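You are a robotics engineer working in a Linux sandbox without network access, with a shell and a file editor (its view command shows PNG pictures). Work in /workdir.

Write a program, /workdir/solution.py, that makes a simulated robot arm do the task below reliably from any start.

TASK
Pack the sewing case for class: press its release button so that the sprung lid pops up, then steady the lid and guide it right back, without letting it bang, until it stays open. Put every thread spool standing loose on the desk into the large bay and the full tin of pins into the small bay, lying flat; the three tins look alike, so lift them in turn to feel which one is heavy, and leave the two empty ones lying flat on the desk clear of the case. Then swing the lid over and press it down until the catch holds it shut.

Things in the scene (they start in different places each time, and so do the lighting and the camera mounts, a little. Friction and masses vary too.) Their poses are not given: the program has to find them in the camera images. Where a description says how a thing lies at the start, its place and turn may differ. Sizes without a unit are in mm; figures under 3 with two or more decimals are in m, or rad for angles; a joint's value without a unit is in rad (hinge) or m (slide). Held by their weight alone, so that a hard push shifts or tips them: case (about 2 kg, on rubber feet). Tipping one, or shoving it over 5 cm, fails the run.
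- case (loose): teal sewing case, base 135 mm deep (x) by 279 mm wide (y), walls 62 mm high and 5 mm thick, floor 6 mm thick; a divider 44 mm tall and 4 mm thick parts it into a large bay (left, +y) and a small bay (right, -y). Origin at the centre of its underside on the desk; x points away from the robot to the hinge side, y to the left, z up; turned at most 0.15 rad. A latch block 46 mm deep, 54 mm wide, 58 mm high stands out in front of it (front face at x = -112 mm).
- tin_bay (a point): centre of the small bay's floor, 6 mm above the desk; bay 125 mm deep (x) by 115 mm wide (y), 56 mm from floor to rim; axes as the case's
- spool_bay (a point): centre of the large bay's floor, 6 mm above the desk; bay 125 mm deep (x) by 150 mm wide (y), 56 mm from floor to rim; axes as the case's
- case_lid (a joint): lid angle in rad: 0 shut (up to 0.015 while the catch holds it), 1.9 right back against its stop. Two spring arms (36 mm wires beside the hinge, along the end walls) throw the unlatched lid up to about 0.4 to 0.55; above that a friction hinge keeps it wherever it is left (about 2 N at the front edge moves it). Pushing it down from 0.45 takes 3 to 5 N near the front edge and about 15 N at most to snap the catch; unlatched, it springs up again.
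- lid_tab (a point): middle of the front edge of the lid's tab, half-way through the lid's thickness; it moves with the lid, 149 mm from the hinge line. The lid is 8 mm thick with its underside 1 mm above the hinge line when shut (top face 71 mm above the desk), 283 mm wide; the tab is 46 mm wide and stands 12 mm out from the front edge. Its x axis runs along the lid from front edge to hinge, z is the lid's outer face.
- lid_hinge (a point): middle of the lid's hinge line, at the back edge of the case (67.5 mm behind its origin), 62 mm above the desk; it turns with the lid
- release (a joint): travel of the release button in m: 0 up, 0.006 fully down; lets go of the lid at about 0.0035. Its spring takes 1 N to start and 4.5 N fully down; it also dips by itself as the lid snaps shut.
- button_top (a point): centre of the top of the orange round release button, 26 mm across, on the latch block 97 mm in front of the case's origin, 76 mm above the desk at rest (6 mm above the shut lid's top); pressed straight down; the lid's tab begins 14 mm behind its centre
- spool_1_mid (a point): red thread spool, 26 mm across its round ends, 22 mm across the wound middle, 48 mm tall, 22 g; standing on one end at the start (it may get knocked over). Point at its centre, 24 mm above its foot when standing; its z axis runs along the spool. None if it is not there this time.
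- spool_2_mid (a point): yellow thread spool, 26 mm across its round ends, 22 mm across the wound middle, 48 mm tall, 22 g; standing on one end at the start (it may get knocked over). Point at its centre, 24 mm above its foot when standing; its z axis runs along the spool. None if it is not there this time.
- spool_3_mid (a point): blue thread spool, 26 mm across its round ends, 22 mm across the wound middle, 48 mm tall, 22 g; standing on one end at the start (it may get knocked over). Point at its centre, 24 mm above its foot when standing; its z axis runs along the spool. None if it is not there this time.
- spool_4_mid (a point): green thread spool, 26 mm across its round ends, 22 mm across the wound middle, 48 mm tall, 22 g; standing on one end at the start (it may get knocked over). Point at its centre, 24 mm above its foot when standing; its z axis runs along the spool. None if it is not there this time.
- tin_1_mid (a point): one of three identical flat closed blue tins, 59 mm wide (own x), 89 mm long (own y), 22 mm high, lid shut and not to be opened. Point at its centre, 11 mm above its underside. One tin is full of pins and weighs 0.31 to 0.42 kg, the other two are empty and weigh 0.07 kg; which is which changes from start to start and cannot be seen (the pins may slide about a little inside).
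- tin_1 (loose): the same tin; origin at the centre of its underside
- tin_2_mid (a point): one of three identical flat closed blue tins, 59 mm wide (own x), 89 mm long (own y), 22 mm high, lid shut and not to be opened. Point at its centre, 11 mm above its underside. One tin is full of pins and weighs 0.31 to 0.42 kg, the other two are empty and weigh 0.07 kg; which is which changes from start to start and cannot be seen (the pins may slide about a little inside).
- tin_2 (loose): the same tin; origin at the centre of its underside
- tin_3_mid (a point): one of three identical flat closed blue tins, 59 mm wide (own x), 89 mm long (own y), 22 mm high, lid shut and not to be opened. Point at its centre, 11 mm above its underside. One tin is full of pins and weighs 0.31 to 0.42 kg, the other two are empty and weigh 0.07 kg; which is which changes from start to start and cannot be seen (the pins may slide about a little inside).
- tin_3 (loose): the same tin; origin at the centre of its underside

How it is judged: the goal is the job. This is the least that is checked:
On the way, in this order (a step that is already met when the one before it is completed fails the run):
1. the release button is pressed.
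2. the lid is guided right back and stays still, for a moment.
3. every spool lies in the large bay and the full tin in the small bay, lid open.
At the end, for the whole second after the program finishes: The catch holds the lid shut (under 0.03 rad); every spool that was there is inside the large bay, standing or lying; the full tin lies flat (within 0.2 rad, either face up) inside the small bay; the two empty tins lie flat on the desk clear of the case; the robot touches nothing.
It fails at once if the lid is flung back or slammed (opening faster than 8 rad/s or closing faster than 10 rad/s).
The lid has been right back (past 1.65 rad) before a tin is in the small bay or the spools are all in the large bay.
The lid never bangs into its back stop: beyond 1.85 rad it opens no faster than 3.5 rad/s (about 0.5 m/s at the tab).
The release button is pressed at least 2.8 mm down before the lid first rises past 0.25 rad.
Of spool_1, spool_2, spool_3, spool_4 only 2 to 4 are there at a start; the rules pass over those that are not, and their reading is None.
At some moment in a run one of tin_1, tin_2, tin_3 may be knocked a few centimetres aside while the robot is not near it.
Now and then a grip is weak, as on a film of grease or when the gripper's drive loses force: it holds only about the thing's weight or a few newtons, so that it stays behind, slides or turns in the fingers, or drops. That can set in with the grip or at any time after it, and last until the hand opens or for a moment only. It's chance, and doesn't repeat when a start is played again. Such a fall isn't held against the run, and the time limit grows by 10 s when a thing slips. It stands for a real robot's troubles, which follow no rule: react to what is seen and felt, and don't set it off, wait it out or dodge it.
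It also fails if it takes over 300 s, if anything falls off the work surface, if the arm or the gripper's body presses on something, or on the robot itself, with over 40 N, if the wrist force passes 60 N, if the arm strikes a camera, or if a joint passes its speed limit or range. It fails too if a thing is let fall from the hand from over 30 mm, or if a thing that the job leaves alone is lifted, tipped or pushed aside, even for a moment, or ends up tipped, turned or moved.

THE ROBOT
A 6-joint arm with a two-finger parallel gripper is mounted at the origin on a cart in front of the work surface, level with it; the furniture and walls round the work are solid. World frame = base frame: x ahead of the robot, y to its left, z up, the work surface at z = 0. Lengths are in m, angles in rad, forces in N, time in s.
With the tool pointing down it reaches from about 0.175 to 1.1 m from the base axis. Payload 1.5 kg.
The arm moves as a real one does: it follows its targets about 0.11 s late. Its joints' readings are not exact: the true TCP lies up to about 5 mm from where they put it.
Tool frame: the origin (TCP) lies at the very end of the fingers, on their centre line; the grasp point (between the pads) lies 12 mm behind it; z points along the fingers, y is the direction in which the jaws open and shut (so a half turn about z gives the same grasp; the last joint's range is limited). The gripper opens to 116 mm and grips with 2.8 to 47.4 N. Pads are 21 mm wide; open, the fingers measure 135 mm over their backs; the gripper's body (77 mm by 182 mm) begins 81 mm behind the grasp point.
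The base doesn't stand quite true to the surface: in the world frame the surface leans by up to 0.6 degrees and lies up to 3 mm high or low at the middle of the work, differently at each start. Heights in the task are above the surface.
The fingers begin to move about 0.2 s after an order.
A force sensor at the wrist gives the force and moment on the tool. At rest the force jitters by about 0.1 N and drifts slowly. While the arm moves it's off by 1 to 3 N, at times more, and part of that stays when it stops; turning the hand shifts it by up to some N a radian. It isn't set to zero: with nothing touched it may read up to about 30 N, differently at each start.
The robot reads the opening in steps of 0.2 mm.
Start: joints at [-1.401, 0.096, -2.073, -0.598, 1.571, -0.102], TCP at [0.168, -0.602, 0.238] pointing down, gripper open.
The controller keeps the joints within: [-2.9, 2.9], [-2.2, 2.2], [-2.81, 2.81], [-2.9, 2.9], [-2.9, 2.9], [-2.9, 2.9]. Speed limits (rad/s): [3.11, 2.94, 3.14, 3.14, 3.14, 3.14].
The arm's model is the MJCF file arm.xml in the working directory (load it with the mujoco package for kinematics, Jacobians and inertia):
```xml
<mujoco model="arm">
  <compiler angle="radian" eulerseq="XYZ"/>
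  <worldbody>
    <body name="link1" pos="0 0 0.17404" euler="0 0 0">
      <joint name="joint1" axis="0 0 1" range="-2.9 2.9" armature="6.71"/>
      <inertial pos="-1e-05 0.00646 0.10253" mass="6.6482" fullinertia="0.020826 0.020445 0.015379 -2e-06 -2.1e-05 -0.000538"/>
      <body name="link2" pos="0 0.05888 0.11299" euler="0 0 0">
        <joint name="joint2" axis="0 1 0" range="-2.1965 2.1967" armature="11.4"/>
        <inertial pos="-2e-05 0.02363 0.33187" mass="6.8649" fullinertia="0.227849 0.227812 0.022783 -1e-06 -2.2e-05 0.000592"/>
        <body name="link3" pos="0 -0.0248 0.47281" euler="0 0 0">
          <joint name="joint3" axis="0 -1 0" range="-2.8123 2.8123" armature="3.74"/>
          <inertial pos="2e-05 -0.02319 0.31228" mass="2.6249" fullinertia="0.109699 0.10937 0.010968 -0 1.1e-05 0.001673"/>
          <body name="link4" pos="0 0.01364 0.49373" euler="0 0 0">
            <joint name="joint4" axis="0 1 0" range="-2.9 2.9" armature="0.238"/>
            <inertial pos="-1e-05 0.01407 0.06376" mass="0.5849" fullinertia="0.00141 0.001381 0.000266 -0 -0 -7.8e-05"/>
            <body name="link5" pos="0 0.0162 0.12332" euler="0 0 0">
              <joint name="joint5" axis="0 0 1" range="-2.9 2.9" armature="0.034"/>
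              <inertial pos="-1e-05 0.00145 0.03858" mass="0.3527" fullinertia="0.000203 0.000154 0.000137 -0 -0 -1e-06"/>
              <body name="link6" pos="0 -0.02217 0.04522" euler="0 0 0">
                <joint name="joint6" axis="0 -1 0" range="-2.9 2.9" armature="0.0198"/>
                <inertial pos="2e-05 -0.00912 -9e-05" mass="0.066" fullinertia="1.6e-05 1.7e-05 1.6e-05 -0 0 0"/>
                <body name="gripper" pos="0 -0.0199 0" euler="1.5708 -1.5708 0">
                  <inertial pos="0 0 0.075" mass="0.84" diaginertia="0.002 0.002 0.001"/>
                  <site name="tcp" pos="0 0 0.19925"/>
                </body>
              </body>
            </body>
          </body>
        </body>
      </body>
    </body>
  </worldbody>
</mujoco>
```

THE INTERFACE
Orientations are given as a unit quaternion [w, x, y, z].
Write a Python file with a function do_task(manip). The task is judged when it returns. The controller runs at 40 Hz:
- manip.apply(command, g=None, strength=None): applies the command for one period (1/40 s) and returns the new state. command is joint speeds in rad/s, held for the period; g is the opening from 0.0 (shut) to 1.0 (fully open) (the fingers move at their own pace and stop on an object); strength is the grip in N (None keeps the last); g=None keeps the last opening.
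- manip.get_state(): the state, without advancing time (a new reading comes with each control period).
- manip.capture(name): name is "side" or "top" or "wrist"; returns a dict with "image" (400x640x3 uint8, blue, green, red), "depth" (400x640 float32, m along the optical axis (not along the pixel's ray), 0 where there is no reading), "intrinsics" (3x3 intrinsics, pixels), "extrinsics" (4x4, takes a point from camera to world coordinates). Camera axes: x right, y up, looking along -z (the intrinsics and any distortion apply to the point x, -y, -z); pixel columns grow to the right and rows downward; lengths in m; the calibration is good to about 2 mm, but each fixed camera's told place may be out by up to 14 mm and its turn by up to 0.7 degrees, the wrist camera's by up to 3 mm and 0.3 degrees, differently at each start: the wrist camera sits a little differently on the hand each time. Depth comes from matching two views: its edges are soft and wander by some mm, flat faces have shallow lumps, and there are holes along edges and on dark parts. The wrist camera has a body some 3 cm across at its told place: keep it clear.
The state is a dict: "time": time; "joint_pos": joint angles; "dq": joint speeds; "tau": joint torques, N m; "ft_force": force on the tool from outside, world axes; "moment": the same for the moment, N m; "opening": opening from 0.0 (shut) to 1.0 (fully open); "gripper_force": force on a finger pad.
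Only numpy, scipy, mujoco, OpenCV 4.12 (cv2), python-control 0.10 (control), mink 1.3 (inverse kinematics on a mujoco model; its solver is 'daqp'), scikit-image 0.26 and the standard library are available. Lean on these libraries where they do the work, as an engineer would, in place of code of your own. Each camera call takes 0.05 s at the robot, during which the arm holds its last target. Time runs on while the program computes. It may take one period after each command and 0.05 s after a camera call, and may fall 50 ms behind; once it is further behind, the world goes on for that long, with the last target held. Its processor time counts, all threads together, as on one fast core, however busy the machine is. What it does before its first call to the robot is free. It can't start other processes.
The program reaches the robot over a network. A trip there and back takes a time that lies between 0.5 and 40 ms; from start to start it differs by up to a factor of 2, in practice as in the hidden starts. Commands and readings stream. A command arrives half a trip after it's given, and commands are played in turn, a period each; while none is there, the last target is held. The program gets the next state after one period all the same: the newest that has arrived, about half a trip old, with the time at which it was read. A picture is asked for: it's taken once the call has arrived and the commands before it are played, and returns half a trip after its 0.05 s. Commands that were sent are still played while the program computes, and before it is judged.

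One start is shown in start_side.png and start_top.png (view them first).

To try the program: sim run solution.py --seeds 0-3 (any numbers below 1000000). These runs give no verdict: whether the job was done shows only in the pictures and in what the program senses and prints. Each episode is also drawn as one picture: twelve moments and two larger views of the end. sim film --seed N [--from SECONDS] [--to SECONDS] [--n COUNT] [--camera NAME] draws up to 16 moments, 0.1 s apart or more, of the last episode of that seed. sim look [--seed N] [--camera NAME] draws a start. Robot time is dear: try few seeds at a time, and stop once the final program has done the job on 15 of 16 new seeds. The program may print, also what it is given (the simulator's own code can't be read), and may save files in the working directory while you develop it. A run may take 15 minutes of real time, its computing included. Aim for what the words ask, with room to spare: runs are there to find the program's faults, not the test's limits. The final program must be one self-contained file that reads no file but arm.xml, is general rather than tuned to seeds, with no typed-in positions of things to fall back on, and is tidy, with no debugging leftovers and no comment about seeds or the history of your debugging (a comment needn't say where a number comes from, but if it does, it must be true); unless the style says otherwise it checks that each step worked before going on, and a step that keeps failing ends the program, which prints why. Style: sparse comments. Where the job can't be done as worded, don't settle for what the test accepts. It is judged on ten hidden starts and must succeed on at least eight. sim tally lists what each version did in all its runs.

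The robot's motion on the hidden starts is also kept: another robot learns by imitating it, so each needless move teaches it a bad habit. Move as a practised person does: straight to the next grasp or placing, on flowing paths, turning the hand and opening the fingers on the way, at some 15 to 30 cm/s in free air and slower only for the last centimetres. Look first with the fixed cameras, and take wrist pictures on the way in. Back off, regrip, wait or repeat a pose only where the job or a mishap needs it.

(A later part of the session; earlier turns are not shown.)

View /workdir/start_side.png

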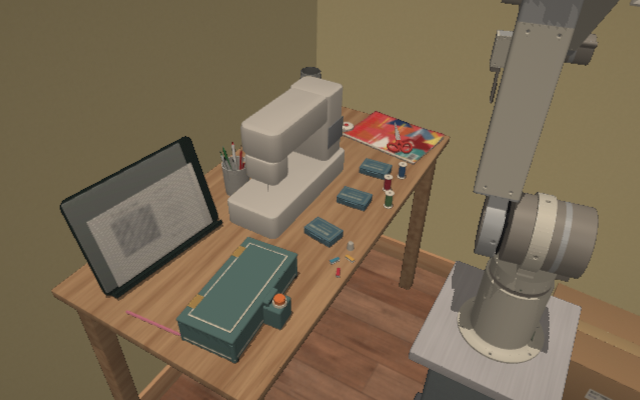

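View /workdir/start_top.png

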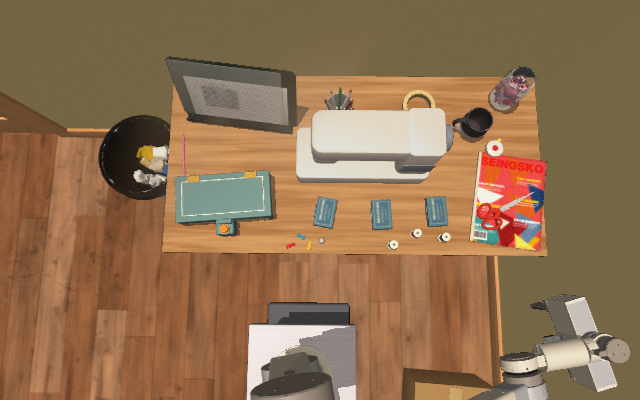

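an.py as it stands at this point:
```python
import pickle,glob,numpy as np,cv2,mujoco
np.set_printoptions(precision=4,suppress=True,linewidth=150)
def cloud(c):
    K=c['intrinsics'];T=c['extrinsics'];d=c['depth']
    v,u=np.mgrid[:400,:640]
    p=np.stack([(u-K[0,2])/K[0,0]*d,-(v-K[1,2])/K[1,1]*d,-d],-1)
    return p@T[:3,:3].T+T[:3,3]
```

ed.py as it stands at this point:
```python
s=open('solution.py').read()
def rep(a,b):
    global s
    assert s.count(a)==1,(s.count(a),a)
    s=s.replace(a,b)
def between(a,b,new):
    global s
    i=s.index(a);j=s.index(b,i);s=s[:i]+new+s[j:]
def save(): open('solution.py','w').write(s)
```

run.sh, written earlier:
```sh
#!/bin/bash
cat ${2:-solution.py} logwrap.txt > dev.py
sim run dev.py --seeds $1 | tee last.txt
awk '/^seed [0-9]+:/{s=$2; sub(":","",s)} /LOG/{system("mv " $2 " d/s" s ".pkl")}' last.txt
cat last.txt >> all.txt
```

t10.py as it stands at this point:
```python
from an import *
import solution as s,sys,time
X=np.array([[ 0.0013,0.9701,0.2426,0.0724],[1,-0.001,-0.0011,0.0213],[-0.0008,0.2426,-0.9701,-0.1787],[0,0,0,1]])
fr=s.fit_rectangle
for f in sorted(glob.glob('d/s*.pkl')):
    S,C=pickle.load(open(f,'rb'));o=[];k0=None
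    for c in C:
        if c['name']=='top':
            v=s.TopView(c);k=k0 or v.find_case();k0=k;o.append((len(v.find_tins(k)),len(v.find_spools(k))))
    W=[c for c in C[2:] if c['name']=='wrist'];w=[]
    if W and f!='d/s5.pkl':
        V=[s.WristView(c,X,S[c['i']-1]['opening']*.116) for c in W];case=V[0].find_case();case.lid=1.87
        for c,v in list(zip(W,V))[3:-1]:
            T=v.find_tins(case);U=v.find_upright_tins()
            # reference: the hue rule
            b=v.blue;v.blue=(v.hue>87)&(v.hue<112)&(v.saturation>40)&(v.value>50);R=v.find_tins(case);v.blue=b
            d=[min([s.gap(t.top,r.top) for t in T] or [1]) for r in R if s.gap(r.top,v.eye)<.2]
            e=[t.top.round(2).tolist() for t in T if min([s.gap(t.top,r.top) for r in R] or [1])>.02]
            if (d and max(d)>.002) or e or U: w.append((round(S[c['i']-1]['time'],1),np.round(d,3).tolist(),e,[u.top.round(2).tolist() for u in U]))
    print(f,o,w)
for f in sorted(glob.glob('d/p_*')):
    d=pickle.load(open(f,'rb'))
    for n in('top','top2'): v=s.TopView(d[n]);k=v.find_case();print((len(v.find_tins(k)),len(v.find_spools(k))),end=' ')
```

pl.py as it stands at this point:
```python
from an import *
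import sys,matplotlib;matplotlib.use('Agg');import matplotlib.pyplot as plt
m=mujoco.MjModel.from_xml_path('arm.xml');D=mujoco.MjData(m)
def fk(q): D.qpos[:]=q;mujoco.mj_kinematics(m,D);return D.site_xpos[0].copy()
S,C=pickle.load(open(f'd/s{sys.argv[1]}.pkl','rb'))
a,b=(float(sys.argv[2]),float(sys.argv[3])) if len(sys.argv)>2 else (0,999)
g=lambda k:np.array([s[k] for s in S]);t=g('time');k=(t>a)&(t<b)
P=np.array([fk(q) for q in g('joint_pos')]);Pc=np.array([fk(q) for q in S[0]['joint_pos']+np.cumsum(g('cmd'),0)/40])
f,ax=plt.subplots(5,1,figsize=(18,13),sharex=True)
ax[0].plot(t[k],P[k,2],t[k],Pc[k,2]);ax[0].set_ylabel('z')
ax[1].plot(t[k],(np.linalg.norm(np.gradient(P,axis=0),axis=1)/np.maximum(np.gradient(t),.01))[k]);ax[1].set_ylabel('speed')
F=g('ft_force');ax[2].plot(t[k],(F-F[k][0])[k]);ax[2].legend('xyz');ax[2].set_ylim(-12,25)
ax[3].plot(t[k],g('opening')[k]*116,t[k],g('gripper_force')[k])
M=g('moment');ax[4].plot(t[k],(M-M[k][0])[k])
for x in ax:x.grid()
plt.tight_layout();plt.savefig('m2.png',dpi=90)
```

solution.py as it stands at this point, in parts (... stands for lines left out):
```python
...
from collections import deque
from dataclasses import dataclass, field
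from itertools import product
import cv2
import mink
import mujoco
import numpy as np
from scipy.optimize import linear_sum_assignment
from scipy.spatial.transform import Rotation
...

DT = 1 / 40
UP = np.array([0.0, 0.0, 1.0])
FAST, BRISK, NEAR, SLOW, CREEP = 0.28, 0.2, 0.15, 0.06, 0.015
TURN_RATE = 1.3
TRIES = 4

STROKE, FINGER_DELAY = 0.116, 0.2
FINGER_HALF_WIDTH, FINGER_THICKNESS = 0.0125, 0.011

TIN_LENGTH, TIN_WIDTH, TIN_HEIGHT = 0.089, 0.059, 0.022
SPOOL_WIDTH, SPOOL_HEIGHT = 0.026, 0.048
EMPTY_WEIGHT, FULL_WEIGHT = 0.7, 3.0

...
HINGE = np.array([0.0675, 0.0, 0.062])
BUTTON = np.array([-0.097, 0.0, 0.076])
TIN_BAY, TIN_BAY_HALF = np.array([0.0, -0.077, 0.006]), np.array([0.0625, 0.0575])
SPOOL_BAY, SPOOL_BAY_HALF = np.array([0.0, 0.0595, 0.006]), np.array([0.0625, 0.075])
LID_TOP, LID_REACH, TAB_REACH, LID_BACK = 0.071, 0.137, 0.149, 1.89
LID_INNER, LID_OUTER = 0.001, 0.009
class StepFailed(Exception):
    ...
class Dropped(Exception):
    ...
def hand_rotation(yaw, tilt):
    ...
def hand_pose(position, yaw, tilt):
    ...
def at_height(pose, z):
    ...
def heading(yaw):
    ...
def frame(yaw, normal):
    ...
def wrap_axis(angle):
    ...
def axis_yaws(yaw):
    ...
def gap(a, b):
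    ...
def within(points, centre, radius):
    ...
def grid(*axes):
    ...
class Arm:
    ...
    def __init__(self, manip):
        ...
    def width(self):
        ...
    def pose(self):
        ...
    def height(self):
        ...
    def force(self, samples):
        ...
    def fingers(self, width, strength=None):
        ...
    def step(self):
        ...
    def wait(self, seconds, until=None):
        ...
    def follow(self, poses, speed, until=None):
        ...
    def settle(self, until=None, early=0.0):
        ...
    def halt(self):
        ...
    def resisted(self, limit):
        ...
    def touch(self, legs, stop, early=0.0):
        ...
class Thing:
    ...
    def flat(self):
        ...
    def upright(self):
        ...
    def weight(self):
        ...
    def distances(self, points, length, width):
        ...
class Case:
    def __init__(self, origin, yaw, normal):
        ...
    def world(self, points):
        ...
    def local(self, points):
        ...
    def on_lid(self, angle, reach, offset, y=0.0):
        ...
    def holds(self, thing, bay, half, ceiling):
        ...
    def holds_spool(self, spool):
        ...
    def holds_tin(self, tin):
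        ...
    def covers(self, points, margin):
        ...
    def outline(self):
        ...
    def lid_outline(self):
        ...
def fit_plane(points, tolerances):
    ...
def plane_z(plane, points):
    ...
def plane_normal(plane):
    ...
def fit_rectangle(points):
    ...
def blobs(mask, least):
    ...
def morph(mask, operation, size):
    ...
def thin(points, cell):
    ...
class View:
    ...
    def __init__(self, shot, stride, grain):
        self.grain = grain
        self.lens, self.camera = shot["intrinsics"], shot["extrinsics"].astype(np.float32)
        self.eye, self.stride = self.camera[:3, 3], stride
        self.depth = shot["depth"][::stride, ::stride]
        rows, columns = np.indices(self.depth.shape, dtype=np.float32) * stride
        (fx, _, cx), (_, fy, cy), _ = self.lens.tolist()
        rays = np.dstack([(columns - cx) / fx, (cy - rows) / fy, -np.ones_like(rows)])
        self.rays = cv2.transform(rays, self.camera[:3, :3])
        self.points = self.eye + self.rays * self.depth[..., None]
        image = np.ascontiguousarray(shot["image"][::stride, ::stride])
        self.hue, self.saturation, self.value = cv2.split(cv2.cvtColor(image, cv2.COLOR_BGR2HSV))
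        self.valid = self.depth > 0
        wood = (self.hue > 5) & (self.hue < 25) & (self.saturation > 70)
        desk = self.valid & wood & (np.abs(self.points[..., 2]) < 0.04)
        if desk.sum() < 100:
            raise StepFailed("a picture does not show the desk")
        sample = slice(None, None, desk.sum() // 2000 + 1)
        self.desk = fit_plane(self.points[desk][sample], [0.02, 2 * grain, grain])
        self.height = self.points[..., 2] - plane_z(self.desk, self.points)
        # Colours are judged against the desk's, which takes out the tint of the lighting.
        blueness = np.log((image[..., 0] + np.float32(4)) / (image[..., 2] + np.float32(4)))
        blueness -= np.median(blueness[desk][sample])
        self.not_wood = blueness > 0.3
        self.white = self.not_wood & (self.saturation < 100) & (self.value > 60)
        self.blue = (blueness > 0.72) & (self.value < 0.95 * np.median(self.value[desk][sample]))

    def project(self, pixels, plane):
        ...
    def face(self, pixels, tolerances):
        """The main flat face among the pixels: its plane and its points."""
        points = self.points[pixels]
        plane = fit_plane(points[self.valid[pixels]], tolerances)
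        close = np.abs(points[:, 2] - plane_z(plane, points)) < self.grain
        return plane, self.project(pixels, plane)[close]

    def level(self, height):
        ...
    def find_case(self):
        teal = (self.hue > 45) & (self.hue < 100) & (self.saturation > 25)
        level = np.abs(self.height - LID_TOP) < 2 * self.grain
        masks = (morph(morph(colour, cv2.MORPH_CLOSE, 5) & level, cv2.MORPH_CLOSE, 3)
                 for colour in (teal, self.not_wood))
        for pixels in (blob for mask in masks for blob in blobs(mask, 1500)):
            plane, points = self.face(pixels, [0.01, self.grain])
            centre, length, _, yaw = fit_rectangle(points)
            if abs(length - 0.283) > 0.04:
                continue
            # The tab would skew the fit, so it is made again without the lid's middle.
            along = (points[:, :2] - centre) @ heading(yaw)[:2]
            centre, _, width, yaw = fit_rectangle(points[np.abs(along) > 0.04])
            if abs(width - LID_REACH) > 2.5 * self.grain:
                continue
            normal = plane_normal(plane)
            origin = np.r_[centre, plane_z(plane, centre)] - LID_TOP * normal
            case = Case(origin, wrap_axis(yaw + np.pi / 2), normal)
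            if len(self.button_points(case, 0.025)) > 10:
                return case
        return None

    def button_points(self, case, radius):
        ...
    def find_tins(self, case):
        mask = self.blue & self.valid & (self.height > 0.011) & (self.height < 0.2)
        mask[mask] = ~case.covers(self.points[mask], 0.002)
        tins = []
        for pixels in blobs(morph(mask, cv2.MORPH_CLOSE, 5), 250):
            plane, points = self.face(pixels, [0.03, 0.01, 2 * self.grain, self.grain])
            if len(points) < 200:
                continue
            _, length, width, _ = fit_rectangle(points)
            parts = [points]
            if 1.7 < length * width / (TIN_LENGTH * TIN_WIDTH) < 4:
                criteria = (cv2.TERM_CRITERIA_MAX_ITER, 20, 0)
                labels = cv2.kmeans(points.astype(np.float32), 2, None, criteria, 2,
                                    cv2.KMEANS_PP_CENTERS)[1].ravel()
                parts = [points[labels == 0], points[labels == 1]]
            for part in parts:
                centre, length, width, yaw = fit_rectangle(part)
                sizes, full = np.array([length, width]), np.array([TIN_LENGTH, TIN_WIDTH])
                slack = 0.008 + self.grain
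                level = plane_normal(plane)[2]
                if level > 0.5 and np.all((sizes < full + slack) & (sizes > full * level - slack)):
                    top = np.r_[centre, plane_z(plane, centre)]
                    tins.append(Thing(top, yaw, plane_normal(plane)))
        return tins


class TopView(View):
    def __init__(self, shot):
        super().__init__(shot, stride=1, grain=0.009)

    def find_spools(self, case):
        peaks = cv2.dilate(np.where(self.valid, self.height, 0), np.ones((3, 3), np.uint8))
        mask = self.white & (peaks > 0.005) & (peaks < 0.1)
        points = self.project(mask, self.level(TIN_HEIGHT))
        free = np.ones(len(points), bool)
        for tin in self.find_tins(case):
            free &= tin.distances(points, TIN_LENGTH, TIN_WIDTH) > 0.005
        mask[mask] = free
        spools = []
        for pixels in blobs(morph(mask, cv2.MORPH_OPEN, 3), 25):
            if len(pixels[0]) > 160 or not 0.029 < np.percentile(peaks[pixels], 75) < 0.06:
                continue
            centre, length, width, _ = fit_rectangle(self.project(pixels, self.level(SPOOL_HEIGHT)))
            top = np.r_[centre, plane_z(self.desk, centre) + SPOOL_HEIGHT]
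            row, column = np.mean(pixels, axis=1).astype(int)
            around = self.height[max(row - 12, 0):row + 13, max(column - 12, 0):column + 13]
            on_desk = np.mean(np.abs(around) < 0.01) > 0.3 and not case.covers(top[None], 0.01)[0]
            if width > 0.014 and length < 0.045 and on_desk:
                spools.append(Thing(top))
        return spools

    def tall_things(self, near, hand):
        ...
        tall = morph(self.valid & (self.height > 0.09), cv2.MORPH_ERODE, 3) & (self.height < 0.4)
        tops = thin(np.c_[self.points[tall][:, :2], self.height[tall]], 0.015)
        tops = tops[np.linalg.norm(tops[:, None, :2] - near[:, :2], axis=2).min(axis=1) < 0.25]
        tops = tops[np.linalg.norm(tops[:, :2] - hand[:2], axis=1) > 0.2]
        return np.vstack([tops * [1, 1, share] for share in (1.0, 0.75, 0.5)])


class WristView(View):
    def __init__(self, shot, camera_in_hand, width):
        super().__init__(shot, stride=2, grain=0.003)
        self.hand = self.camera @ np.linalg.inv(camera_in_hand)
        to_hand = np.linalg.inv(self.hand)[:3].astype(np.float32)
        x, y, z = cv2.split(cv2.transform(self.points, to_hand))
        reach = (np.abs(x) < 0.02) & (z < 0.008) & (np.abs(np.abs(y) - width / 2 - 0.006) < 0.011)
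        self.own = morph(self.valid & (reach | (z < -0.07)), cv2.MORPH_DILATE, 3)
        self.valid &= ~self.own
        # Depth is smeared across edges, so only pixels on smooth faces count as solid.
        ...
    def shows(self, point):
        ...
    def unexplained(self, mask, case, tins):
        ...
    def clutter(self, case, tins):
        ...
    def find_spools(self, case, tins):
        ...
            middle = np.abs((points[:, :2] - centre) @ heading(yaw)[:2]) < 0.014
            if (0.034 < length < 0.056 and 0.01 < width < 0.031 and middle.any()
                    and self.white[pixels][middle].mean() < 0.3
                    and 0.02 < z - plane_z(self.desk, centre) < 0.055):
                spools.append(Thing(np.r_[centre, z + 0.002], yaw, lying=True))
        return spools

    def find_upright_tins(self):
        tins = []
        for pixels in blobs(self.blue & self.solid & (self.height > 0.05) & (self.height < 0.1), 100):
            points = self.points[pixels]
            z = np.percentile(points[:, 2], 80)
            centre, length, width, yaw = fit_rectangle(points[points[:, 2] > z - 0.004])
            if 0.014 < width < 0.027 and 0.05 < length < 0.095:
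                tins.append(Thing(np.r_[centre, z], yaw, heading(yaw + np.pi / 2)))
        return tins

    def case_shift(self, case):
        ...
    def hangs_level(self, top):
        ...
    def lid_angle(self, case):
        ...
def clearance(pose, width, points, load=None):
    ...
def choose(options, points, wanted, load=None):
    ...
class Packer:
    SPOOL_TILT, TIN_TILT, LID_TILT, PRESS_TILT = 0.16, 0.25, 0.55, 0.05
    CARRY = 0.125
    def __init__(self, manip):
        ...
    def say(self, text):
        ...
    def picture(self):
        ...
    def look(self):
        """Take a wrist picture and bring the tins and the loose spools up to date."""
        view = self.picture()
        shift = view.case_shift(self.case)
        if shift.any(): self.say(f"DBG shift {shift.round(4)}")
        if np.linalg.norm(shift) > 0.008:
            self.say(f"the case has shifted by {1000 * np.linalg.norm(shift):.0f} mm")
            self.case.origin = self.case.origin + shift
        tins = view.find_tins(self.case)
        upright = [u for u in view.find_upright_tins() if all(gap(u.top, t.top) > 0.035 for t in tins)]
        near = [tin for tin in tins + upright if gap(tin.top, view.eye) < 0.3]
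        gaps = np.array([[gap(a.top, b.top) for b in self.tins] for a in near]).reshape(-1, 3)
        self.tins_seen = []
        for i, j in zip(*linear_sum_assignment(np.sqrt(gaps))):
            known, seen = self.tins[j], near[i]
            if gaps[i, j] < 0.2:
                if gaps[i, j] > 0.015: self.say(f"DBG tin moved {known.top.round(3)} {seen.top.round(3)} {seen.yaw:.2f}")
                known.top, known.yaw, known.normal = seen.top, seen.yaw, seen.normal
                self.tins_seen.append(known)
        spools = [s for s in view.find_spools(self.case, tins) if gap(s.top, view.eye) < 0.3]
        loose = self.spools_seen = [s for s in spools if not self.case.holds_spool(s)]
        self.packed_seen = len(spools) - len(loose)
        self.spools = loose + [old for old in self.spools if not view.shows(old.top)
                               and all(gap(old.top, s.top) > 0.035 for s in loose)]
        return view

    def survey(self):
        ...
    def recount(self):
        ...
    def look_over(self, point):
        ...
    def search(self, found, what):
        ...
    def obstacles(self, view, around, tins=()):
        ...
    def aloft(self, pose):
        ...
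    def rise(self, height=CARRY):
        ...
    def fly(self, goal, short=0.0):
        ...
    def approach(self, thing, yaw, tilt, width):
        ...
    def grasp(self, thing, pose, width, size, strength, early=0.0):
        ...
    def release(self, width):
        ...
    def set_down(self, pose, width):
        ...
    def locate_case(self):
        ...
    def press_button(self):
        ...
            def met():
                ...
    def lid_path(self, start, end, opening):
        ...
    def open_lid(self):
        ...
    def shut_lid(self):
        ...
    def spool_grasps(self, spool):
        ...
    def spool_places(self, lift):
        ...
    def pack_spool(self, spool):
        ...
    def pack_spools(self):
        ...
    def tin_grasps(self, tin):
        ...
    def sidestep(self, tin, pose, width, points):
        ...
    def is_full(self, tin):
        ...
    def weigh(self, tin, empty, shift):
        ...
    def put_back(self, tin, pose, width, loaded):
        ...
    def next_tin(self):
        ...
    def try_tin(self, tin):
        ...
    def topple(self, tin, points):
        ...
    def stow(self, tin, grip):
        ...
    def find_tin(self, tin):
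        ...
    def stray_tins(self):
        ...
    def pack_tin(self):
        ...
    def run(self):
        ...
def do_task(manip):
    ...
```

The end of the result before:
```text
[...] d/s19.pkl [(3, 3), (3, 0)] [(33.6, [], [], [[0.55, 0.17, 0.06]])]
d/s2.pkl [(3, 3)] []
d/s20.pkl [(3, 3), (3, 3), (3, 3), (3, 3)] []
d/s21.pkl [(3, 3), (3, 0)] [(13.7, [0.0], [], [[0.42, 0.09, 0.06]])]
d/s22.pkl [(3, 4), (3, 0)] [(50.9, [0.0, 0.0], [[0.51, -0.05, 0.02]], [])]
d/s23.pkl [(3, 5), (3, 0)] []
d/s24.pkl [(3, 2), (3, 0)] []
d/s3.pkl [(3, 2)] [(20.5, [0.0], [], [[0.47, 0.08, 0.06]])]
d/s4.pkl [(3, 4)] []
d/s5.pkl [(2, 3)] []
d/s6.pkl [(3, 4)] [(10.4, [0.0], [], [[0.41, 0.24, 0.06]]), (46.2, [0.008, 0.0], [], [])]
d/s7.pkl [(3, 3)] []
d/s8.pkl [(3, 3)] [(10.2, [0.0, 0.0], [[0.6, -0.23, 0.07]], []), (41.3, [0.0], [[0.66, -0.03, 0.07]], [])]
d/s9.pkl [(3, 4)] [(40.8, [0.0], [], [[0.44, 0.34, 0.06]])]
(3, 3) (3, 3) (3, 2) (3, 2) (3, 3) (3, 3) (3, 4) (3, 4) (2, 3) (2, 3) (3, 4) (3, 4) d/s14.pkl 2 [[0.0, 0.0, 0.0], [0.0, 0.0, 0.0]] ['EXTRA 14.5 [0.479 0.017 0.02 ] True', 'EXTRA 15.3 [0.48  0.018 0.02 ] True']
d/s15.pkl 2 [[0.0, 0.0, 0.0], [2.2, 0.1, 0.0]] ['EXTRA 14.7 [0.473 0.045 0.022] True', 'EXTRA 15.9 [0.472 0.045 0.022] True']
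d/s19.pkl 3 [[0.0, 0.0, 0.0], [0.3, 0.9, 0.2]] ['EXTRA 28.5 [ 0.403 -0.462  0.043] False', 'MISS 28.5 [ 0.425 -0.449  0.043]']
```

```bash
cd /workdir; cat > t11.py <<'E'
from an import *
import solution as s,sys,time
X=np.array([[ 0.0013,0.9701,0.2426,0.0724],[1,-0.001,-0.0011,0.0213],[-0.0008,0.2426,-0.9701,-0.1787],[0,0,0,1]])
ims=[]
for n in (1,5,23):
    S,C=pickle.load(open(f'd/s{n}.pkl','rb'));c=C[1];v=s.TopView(c);k=v.find_case()
    print([(t.top.round(3),t.normal.round(2)) for t in v.find_tins(k)],[t.top.round(3) for t in v.find_spools(k)])
    im=c['image'].copy();im[v.blue]=(255,0,255);ims.append(im)
for n,t in((8,10.2),(15,10.7),(6,46.2)):
    S,C=pickle.load(open(f'd/s{n}.pkl','rb'));c=min(C,key=lambda c:abs(S[c['i']-1]['time']-t));v=s.WristView(c,X,.046)
    im=c['image'][::2,::2].copy();m=v.blue&(v.height>.06)&(v.points[...,0]>.57)&(v.points[...,1]<0);m.any() and print(np.median(v.saturation[m]),np.median(v.hue[m]),np.median(v.value[m]));im[v.blue]=(255,0,255);ims.append(cv2.resize(im,None,fx=2,fy=2))
cv2.imwrite('m.png',np.vstack([np.hstack(ims[:3]),np.hstack(ims[3:])]))
E
python t11.py
```

View /workdir/m.png

```text
[(array([ 0.751, -0.511,  0.055]), array([-0.02, -0.16,  0.99])), (array([ 0.488, -0.241,  0.013]), array([ 0.02, -0.08,  1.  ])), (array([ 0.481, -0.064,  0.014]), array([-0.03, -0.04,  1.  ])), (array([ 0.443, -0.362,  0.012]), array([ 0.01, -0.11,  0.99]))] [array([ 0.429, -0.14 ,  0.042]), array([ 0.415, -0.437,  0.041]), array([ 0.4  , -0.232,  0.042])]
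[(array([ 0.49, -0.11,  0.01]), array([ 0.08, -0.04,  1.  ])), (array([ 0.445, -0.447,  0.007]), array([ 0.02, -0.05,  1.  ]))] [array([ 0.426, -0.3  ,  0.035]), array([ 0.425, -0.245,  0.036]), array([ 0.402, -0.169,  0.037])]
[(array([ 0.492, -0.094,  0.027]), array([0.  , 0.02, 1.  ])), (array([ 0.49 , -0.269,  0.029]), array([-0.06,  0.  ,  1.  ])), (array([ 0.475, -0.429,  0.027]), array([0.01, 0.02, 1.  ]))] [array([ 0.464, -0.169,  0.055]), array([ 0.409, -0.44 ,  0.056]), array([ 0.402, -0.296,  0.055]), array([ 0.39 , -0.248,  0.055]), array([0.068, 0.095, 0.052])]
15.0 85.0 210.0
14.0 101.0 186.0
8.0 90.0 162.0
```

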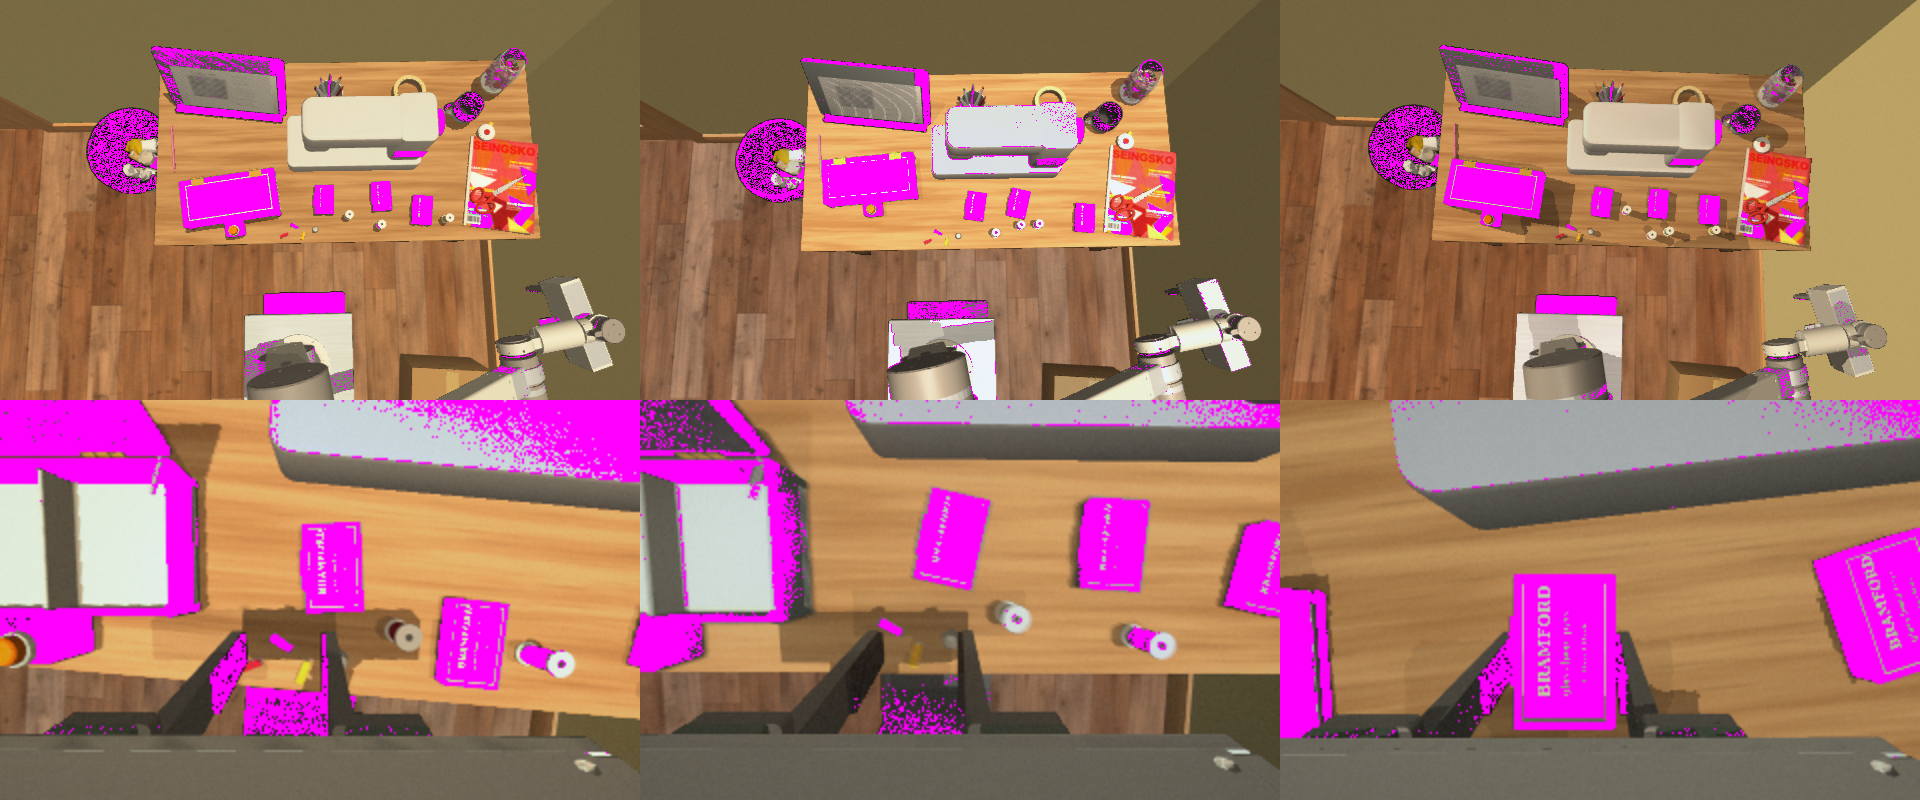

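```bash
cd /workdir; python - <<'E'
from ed import *
rep('''        self.blue = (blueness > 0.72) & (self.value < 0.95 * np.median(self.value[desk][sample]))
''','''        light = np.median(self.value[desk][sample])
        self.blue = ((blueness > 0.72) & (self.saturation > 22)
                     & (self.value > 0.22 * light) & (self.value < 0.95 * light))
''')
rep('''        close = np.abs(points[:, 2] - plane_z(plane, points)) < self.grain
        return plane, self.project(pixels, plane)[close]
''','''        mask = np.zeros_like(self.valid)
        mask[pixels] = np.abs(points[:, 2] - plane_z(plane, points)) < self.grain
        mask = morph(morph(mask, cv2.MORPH_CLOSE, 3), cv2.MORPH_OPEN, 5)
        return plane, self.project(mask, plane)
''')
rep('''            centre, length, _, yaw = fit_rectangle(points)
            if abs(length - 0.283)''','''            if len(points) < 1500:
                continue
            centre, length, _, yaw = fit_rectangle(points)
            if abs(length - 0.283)''')
rep('''(self.height > 0.011) & (self.height < 0.2)
''','''(self.height > 0.011) & (self.height < self.TIN_CEILING)
''')
rep('''class TopView(View):
''','''class TopView(View):
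    TIN_CEILING = 0.033

''')
rep('''class WristView(View):
''','''class WristView(View):
    TIN_CEILING = 0.11

''')
rep('''        for pixels in blobs(morph(mask, cv2.MORPH_CLOSE, 5), 250):''','''        for pixels in blobs(morph(mask, cv2.MORPH_CLOSE, 5) & self.not_wood, 250):''')
rep('''    def find_upright_tins(self):
        tins = []
        for pixels in blobs(self.blue & self.solid & (self.height > 0.05) & (self.height < 0.1), 100):
''','''    def find_upright_tins(self, case):
        mask = self.blue & self.solid & (self.height > 0.05) & (self.height < 0.1)
        mask[mask] = ~case.covers(self.points[mask], 0.006)
        tins = []
        for pixels in blobs(morph(mask, cv2.MORPH_OPEN, 3), 100):
''')
rep("view.find_upright_tins()","view.find_upright_tins(self.case)")
rep("        mask = self.white & (peaks > 0.005) & (peaks < 0.1)\n","        mask = self.white & (peaks > 0.005) & (peaks < 0.1)\n        mask &= np.linalg.norm(self.points[..., :2], axis=2) > BASE_RADIUS\n")
rep("STROKE, FINGER_DELAY","BASE_RADIUS = 0.25\nSTROKE, FINGER_DELAY")
save()
E
sed -i 's/find_upright_tins()/find_upright_tins(case)/' t10.py; python t10.py
```

```text
d/s1.pkl [(3, 3)] []
d/s10.pkl [(3, 3)] []
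d/s11.pkl [(3, 3)] []
d/s12.pkl [(3, 4)] []
d/s13.pkl [(3, 3)] [(40.1, [], [], [[0.51, 0.0, 0.06]]), (40.9, [], [], [[0.51, 0.0, 0.06]])]
d/s14.pkl [(3, 2)] []
d/s15.pkl [(3, 2)] [(37.0, [0.001], [[0.5, -0.06, 0.02]], []), (42.1, [0.0], [[0.5, -0.21, 0.02]], [])]
d/s16.pkl [(3, 4)] []
d/s17.pkl [(3, 4), (3, 4), (3, 4), (3, 4)] []
d/s18.pkl [(3, 2), (3, 0)] []
d/s19.pkl [(3, 3), (3, 0)] []
d/s2.pkl [(3, 3)] []
d/s20.pkl [(2, 3), (2, 3), (2, 3), (2, 3)] []
d/s21.pkl [(3, 3), (3, 0)] []
d/s22.pkl [(3, 4), (3, 0)] []
d/s23.pkl [(3, 4), (3, 0)] []
d/s24.pkl [(3, 2), (3, 0)] []
d/s3.pkl [(3, 2)] []
d/s4.pkl [(3, 4)] []
d/s5.pkl [(3, 3)] []
d/s6.pkl [(3, 4)] []
d/s7.pkl [(3, 3)] []
d/s8.pkl [(3, 3)] []
d/s9.pkl [(3, 4)] []
(3, 3) (3, 3) (3, 2) (3, 2) (3, 3) (3, 3) (3, 4) (3, 4) (3, 3) (3, 3) (3, 4) (3, 4)
```

```bash
cd /workdir; python - <<'E'
from ed import *
rep('''        self.blue = ((blueness > 0.72) & (self.saturation > 22)
                     & (self.value''','''        # Glare can bleach a tin; higher up, though, pale things are furniture.
        self.blue = ((blueness > 0.7) & ((self.saturation > 22) | (self.height < 0.035))
                     & (self.value''')
save()
E
python t10.py | grep -v "(3, [0-4])\] \[\]$"; cat > t12.py <<'E'
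from an import *
import solution as s
X=np.array([[ 0.0013,0.9701,0.2426,0.0724],[1,-0.001,-0.0011,0.0213],[-0.0008,0.2426,-0.9701,-0.1787],[0,0,0,1]])
r=np.random.default_rng(0);bad=n=0;wb=wn=0
def pert(c,g,o): return dict(c,image=np.clip(c['image']*g+o,0,255).astype('u1'))
for f in sorted(glob.glob('d/s*.pkl')):
    S,C=pickle.load(open(f,'rb'));v=s.TopView(C[1]);ref=len(v.find_spools(v.find_case()))
    W=[c for c in C[2:] if c['name']=='wrist']
    for i in range(5):
        g=r.uniform(.94,1.06,3)*r.uniform(.85,1.1);o=r.uniform(0,12);v=s.TopView(pert(C[1],g,o));k=v.find_case();n+=1
        res=(k is not None,k and len(v.find_tins(k)),k and len(v.find_spools(k)))
        if res!=(True,3,ref): bad+=1;print(f,g,round(o),res,ref)
        if W and f!='d/s5.pkl':
            case=s.WristView(pert(W[0],g,o),X,0).find_case()
            if not case: print(f,'wrist case');continue
            case.lid=1.87
            for c in W[3:-1]:
                w=S[c['i']-1]['opening']*.116;a=s.WristView(c,X,w);b=s.WristView(pert(c,g,o),X,w);A=a.find_tins(case);B=b.find_tins(case)
                A2=a.find_spools(case,A);B2=b.find_spools(case,B);wn+=1
                for nm,p,q in(('tin',A,B),('spool',A2,B2)):
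                    d=[min([s.gap(t.top,x.top) for t in q] or [1]) for x in p if s.gap(x.top,a.eye)<.17]
                    if d and max(d)>.003 or len(q)>len(p): wb+=1;print('  ',f,nm,round(S[c['i']-1]['time'],1),np.round(d,3),len(p),len(q))
print(bad,n,wb,wn)
E
python t12.py | tail -40
```

```text
d/s13.pkl [(3, 3)] [(40.1, [], [], [[0.51, 0.0, 0.06]]), (40.9, [], [], [[0.51, 0.0, 0.06]])]
d/s15.pkl [(3, 2)] [(24.3, [0.002, 0.0, 0.0], [], []), (37.0, [0.0], [[0.5, -0.06, 0.02]], []), (42.1, [0.0], [[0.5, -0.21, 0.02]], [])]
(3, 3) (3, 3) (3, 2) (3, 2) (3, 3) (3, 3) (3, 4) (3, 4) (3, 3) (3, 3) (3, 4) (3, 4) 
   d/s2.pkl spool 33.5 [] 2 3
   d/s2.pkl spool 33.5 [] 2 3
   d/s2.pkl spool 33.5 [] 2 3
0 120 3 1175
```

```bash
cd /workdir; python - <<'E'
from an import *
import solution as s
X=np.array([[ 0.0013,0.9701,0.2426,0.0724],[1,-0.001,-0.0011,0.0213],[-0.0008,0.2426,-0.9701,-0.1787],[0,0,0,1]])
S,C=pickle.load(open('d/s2.pkl','rb'));case=s.WristView(C[2],X,0).find_case();case.lid=1.87
c=min(C,key=lambda c:abs(S[c['i']-1]['time']-33.5))
for g in (.9,1,1.08):
  v=s.WristView(dict(c,image=np.clip(c['image']*g+8,0,255).astype('u1')),X,.083);print([case.local(p.top) for p in v.find_spools(case,v.find_tins(case))])
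E
./run.sh 17,20,25,26 | grep -v "DBG spool at.*False room 0.0[1-9]\|DBG   place.*room 0.0[1-9]\|DBG shift\|DBG contact\|LOG"; python pl.py 17
cat > pl4.py <<'E'
from an import *
import sys,matplotlib;matplotlib.use('Agg');import matplotlib.pyplot as plt
m=mujoco.MjModel.from_xml_path('arm.xml');D=mujoco.MjData(m)
def fk(q): D.qpos[:]=q;mujoco.mj_kinematics(m,D);return D.site_xpos[0].copy()
S,C=pickle.load(open(f'd/s{sys.argv[1]}.pkl','rb'));P=np.array([fk(s['joint_pos']) for s in S])
f,ax=plt.subplots(1,3,figsize=(20,7),width_ratios=[2,2,1.2])
for a,(i,j) in zip(ax,((1,0),(1,2),(0,2))): a.scatter(P[:,i],P[:,j],c=np.arange(len(P)),s=4,cmap='turbo');a.set_aspect('equal');a.grid()
ax[2].set_xlim(.35,.75);plt.tight_layout();plt.savefig('m.png',dpi=90)
E
python pl4.py 17
```

View /workdir/m.png

View /workdir/m2.png

```text
[array([0.0182, 0.0249, 0.0531]), array([-0.025 ,  0.0837,  0.053 ])]
[array([0.0182, 0.0249, 0.0531]), array([0.0154, 0.0814, 0.0532]), array([-0.025 ,  0.0837,  0.053 ])]
[array([0.0182, 0.0249, 0.0531]), array([0.0154, 0.0814, 0.0532]), array([-0.025 ,  0.0837,  0.053 ])]
seed 17: ran (57.33 s)
  peaks (forces smoothed over 0.04 s; joint_speed as a share of its limit): {'wrist_N': 16.03, 'joint_speed': 0.54}
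  printed:
       0.0 s  found the case, three tins and 4 spools
       6.1 s  button pressed, lid at 0.46 rad
       9.2 s  lid guided back to 1.88 rad
      16.2 s  spool 1 set in the large bay
      24.3 s  spool 2 set in the large bay
      33.1 s  spool 3 set in the large bay
      42.2 s  spool 4 set in the large bay
      43.8 s  DBG tin at [ 0.49 -0.07  0.02] -0.11 room 0.052 pose [ 0.492 -0.07   0.007 -0.111  0.244] 0.083 [0. 0. 0.]
      46.8 s  tin weighs 3.3 N
      50.5 s  DBG placed [-0.002 -0.077  0.028] [ 0.   -0.01  1.  ] spools 3/4
      50.5 s  the full tin lies in the small bay
      56.0 s  lid pressed down and let go, now at 0.00 rad
      56.0 s  the case is packed and shut
seed 20: ran (57.0 s, 0.07 s of it while the program computed)
  peaks (forces smoothed over 0.04 s; joint_speed as a share of its limit): {'wrist_N': 17.67, 'joint_speed': 0.5}
  printed:
       0.0 s  found the case, three tins and 3 spools
       6.2 s  button pressed, lid at 0.46 rad
       9.3 s  lid guided back to 1.87 rad
      17.2 s  spool 1 set in the large bay
      26.1 s  spool 2 set in the large bay
      35.4 s  spool 3 set in the large bay
      37.7 s  DBG tin at [ 0.494 -0.128  0.019] 0.14 room 0.041 pose [ 0.496 -0.128  0.006  0.138  0.247] 0.083 [0. 0. 0.]
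      40.7 s  tin weighs 0.7 N
      41.7 s  DBG second 0.1 N
      42.6 s  DBG tin at [ 0.493 -0.272  0.02 ] -0.16 room 0.047 pose [ 0.495 -0.273  0.007 -0.16   0.247] 0.083 [0. 0. 0.]
      45.6 s  tin weighs 3.5 N
      50.1 s  DBG placed [-0.003 -0.077  0.028] [0.   0.01 1.  ] spools 3/3
      50.1 s  the full tin lies in the small bay
      55.6 s  lid pressed down and let go, now at 0.00 rad
      55.6 s  the case is packed and shut
seed 25: ran (69.2 s)
  peaks (forces smoothed over 0.04 s; joint_speed as a share of its limit): {'wrist_N': 15.78, 'joint_speed': 0.54}
  printed:
       0.0 s  found the case, three tins and 4 spools
       6.0 s  button pressed, lid at 0.46 rad
       9.0 s  lid guided back to 1.87 rad
      16.6 s  spool 1 set in the large bay
      25.0 s  spool 2 set in the large bay
      33.8 s  spool 3 set in the large bay
      43.2 s  spool 4 set in the large bay
      44.8 s  DBG tin at [ 0.49  -0.071  0.019] 0.04 room 0.057 pose [ 0.492 -0.071  0.006  0.042  0.236] 0.083 [0. 0. 0.]
      47.8 s  tin weighs 1.1 N
      48.9 s  DBG second 1.1 N
      50.0 s  DBG tin at [ 0.485 -0.267  0.019] 0.19 room 0.014 pose [ 0.487 -0.266  0.006  0.187  0.238] 0.083 [0. 0. 0.]
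      52.9 s  tin weighs 1.3 N
      54.0 s  DBG second 1.1 N
      54.8 s  DBG tin at [ 0.481 -0.366  0.019] -0.06 room 0.017 pose [ 0.482 -0.366  0.006 -0.058  0.234] 0.083 [0. 0. 0.]
      57.7 s  tin weighs 3.3 N
      62.4 s  DBG placed [-0.005 -0.074  0.028] [0.01 0.   1.  ] spools 3/4
      62.4 s  the full tin lies in the small bay
      67.8 s  lid pressed down and let go, now at 0.00 rad
      67.8 s  the case is packed and shut
seed 26: ran (62.13 s)
  peaks (forces smoothed over 0.04 s; joint_speed as a share of its limit): {'wrist_N': 16.99, 'joint_speed': 0.59}
  printed:
       0.0 s  found the case, three tins and 4 spools
       5.7 s  button pressed, lid at 0.47 rad
       8.8 s  lid guided back to 1.86 rad
      15.6 s  spool 1 set in the large bay
      23.5 s  spool 2 set in the large bay
      31.9 s  spool 3 set in the large bay
      41.2 s  spool 4 set in the large bay
      42.8 s  DBG tin at [ 0.496 -0.072  0.016] -0.16 room 0.046 pose [ 0.498 -0.072  0.003 -0.158  0.242] 0.083 [0. 0. 0.]
      45.8 s  tin weighs 1.0 N
      46.9 s  DBG second 1.2 N
      48.0 s  DBG tin at [ 0.491 -0.246  0.017] -0.13 room 0.037 pose [ 0.493 -0.246  0.004 -0.132  0.24 ] 0.083 [0. 0. 0.]
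      50.9 s  tin weighs 3.8 N
      55.2 s  DBG placed [-0.002 -0.076  0.029] [0.01 0.   1.  ] spools 3/4
      55.2 s  the full tin lies in the small bay
      60.7 s  lid pressed down and let go, now at 0.01 rad
      60.7 s  the case is packed and shut
seed 17 drawn, picture: /workdir/pics/film_44_17.png
seed 20 drawn, picture: /workdir/pics/film_44_20.png
seed 25 drawn, picture: /workdir/pics/film_44_25.png
seed 26 drawn, picture: /workdir/pics/film_44_26.png
4 run
```

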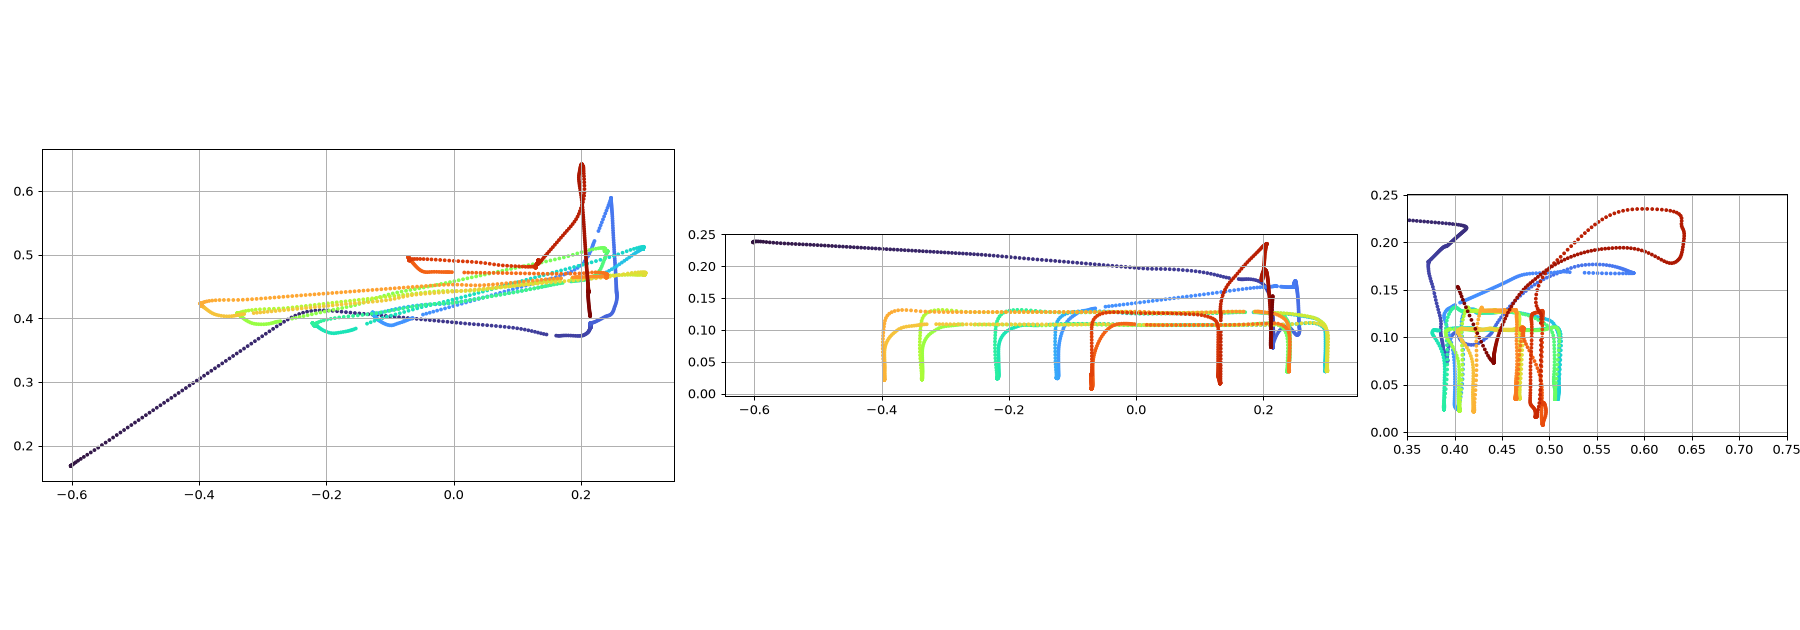

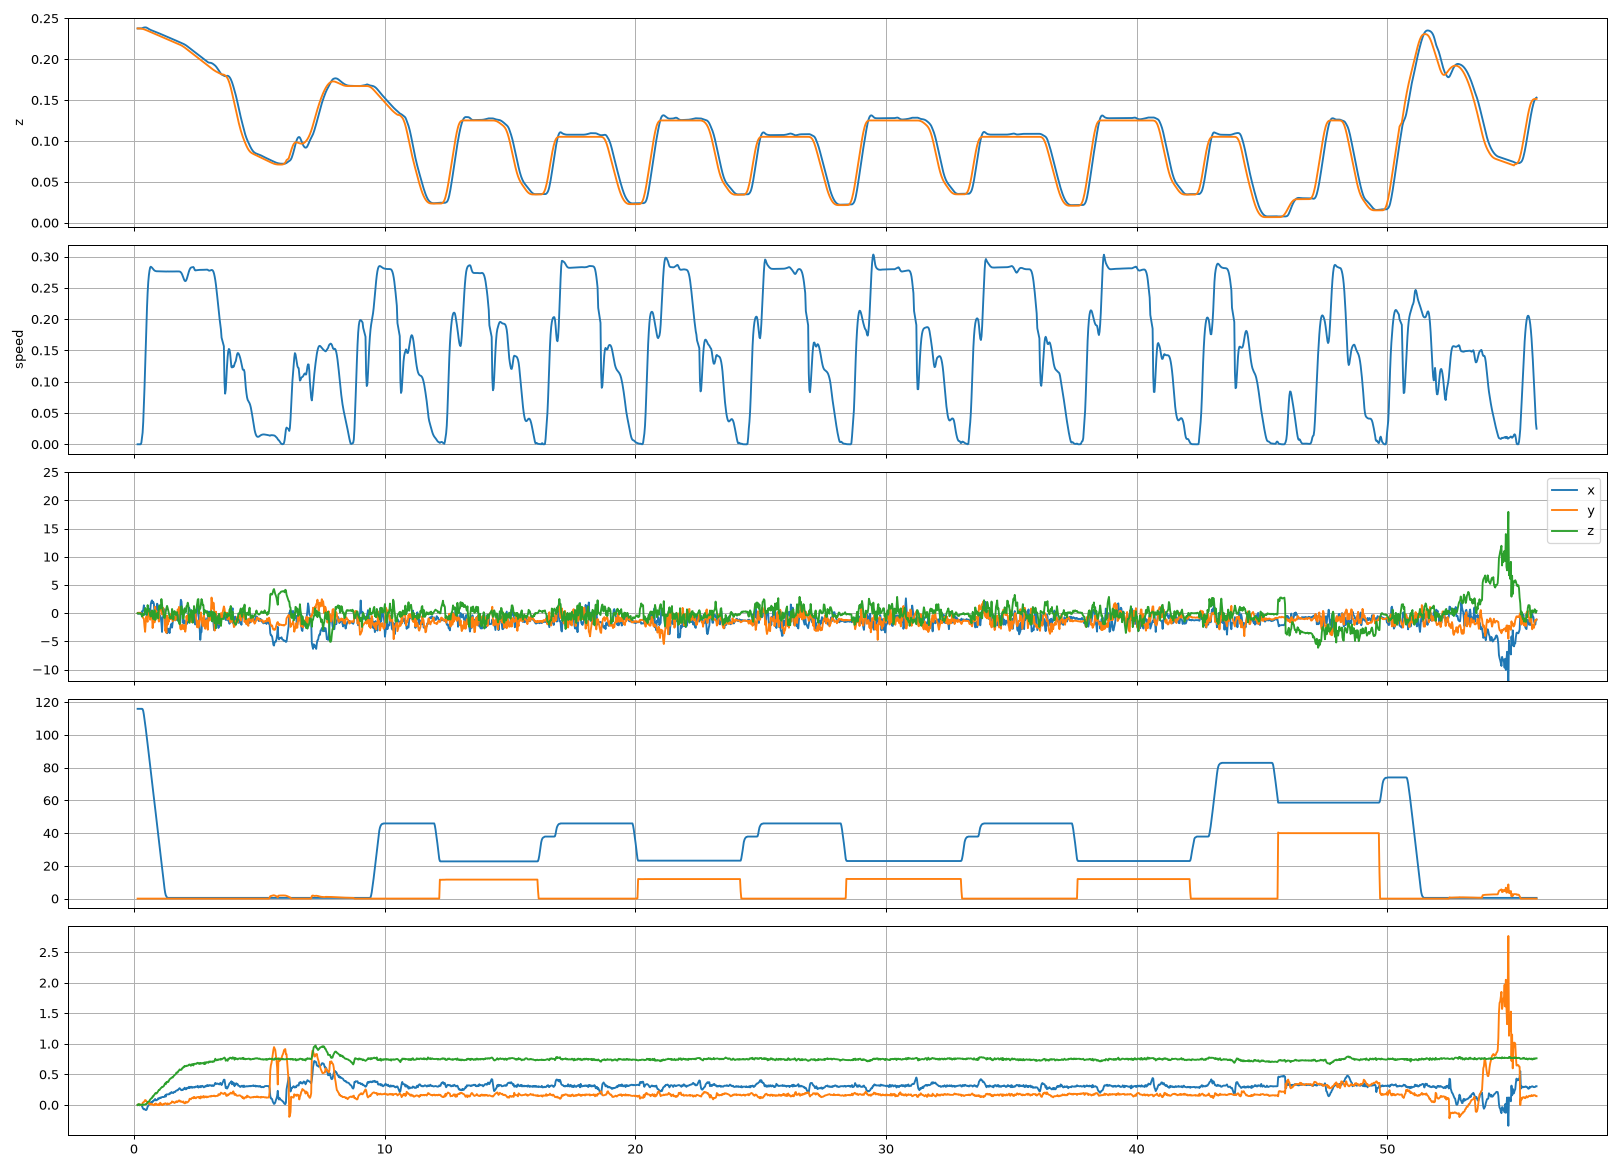

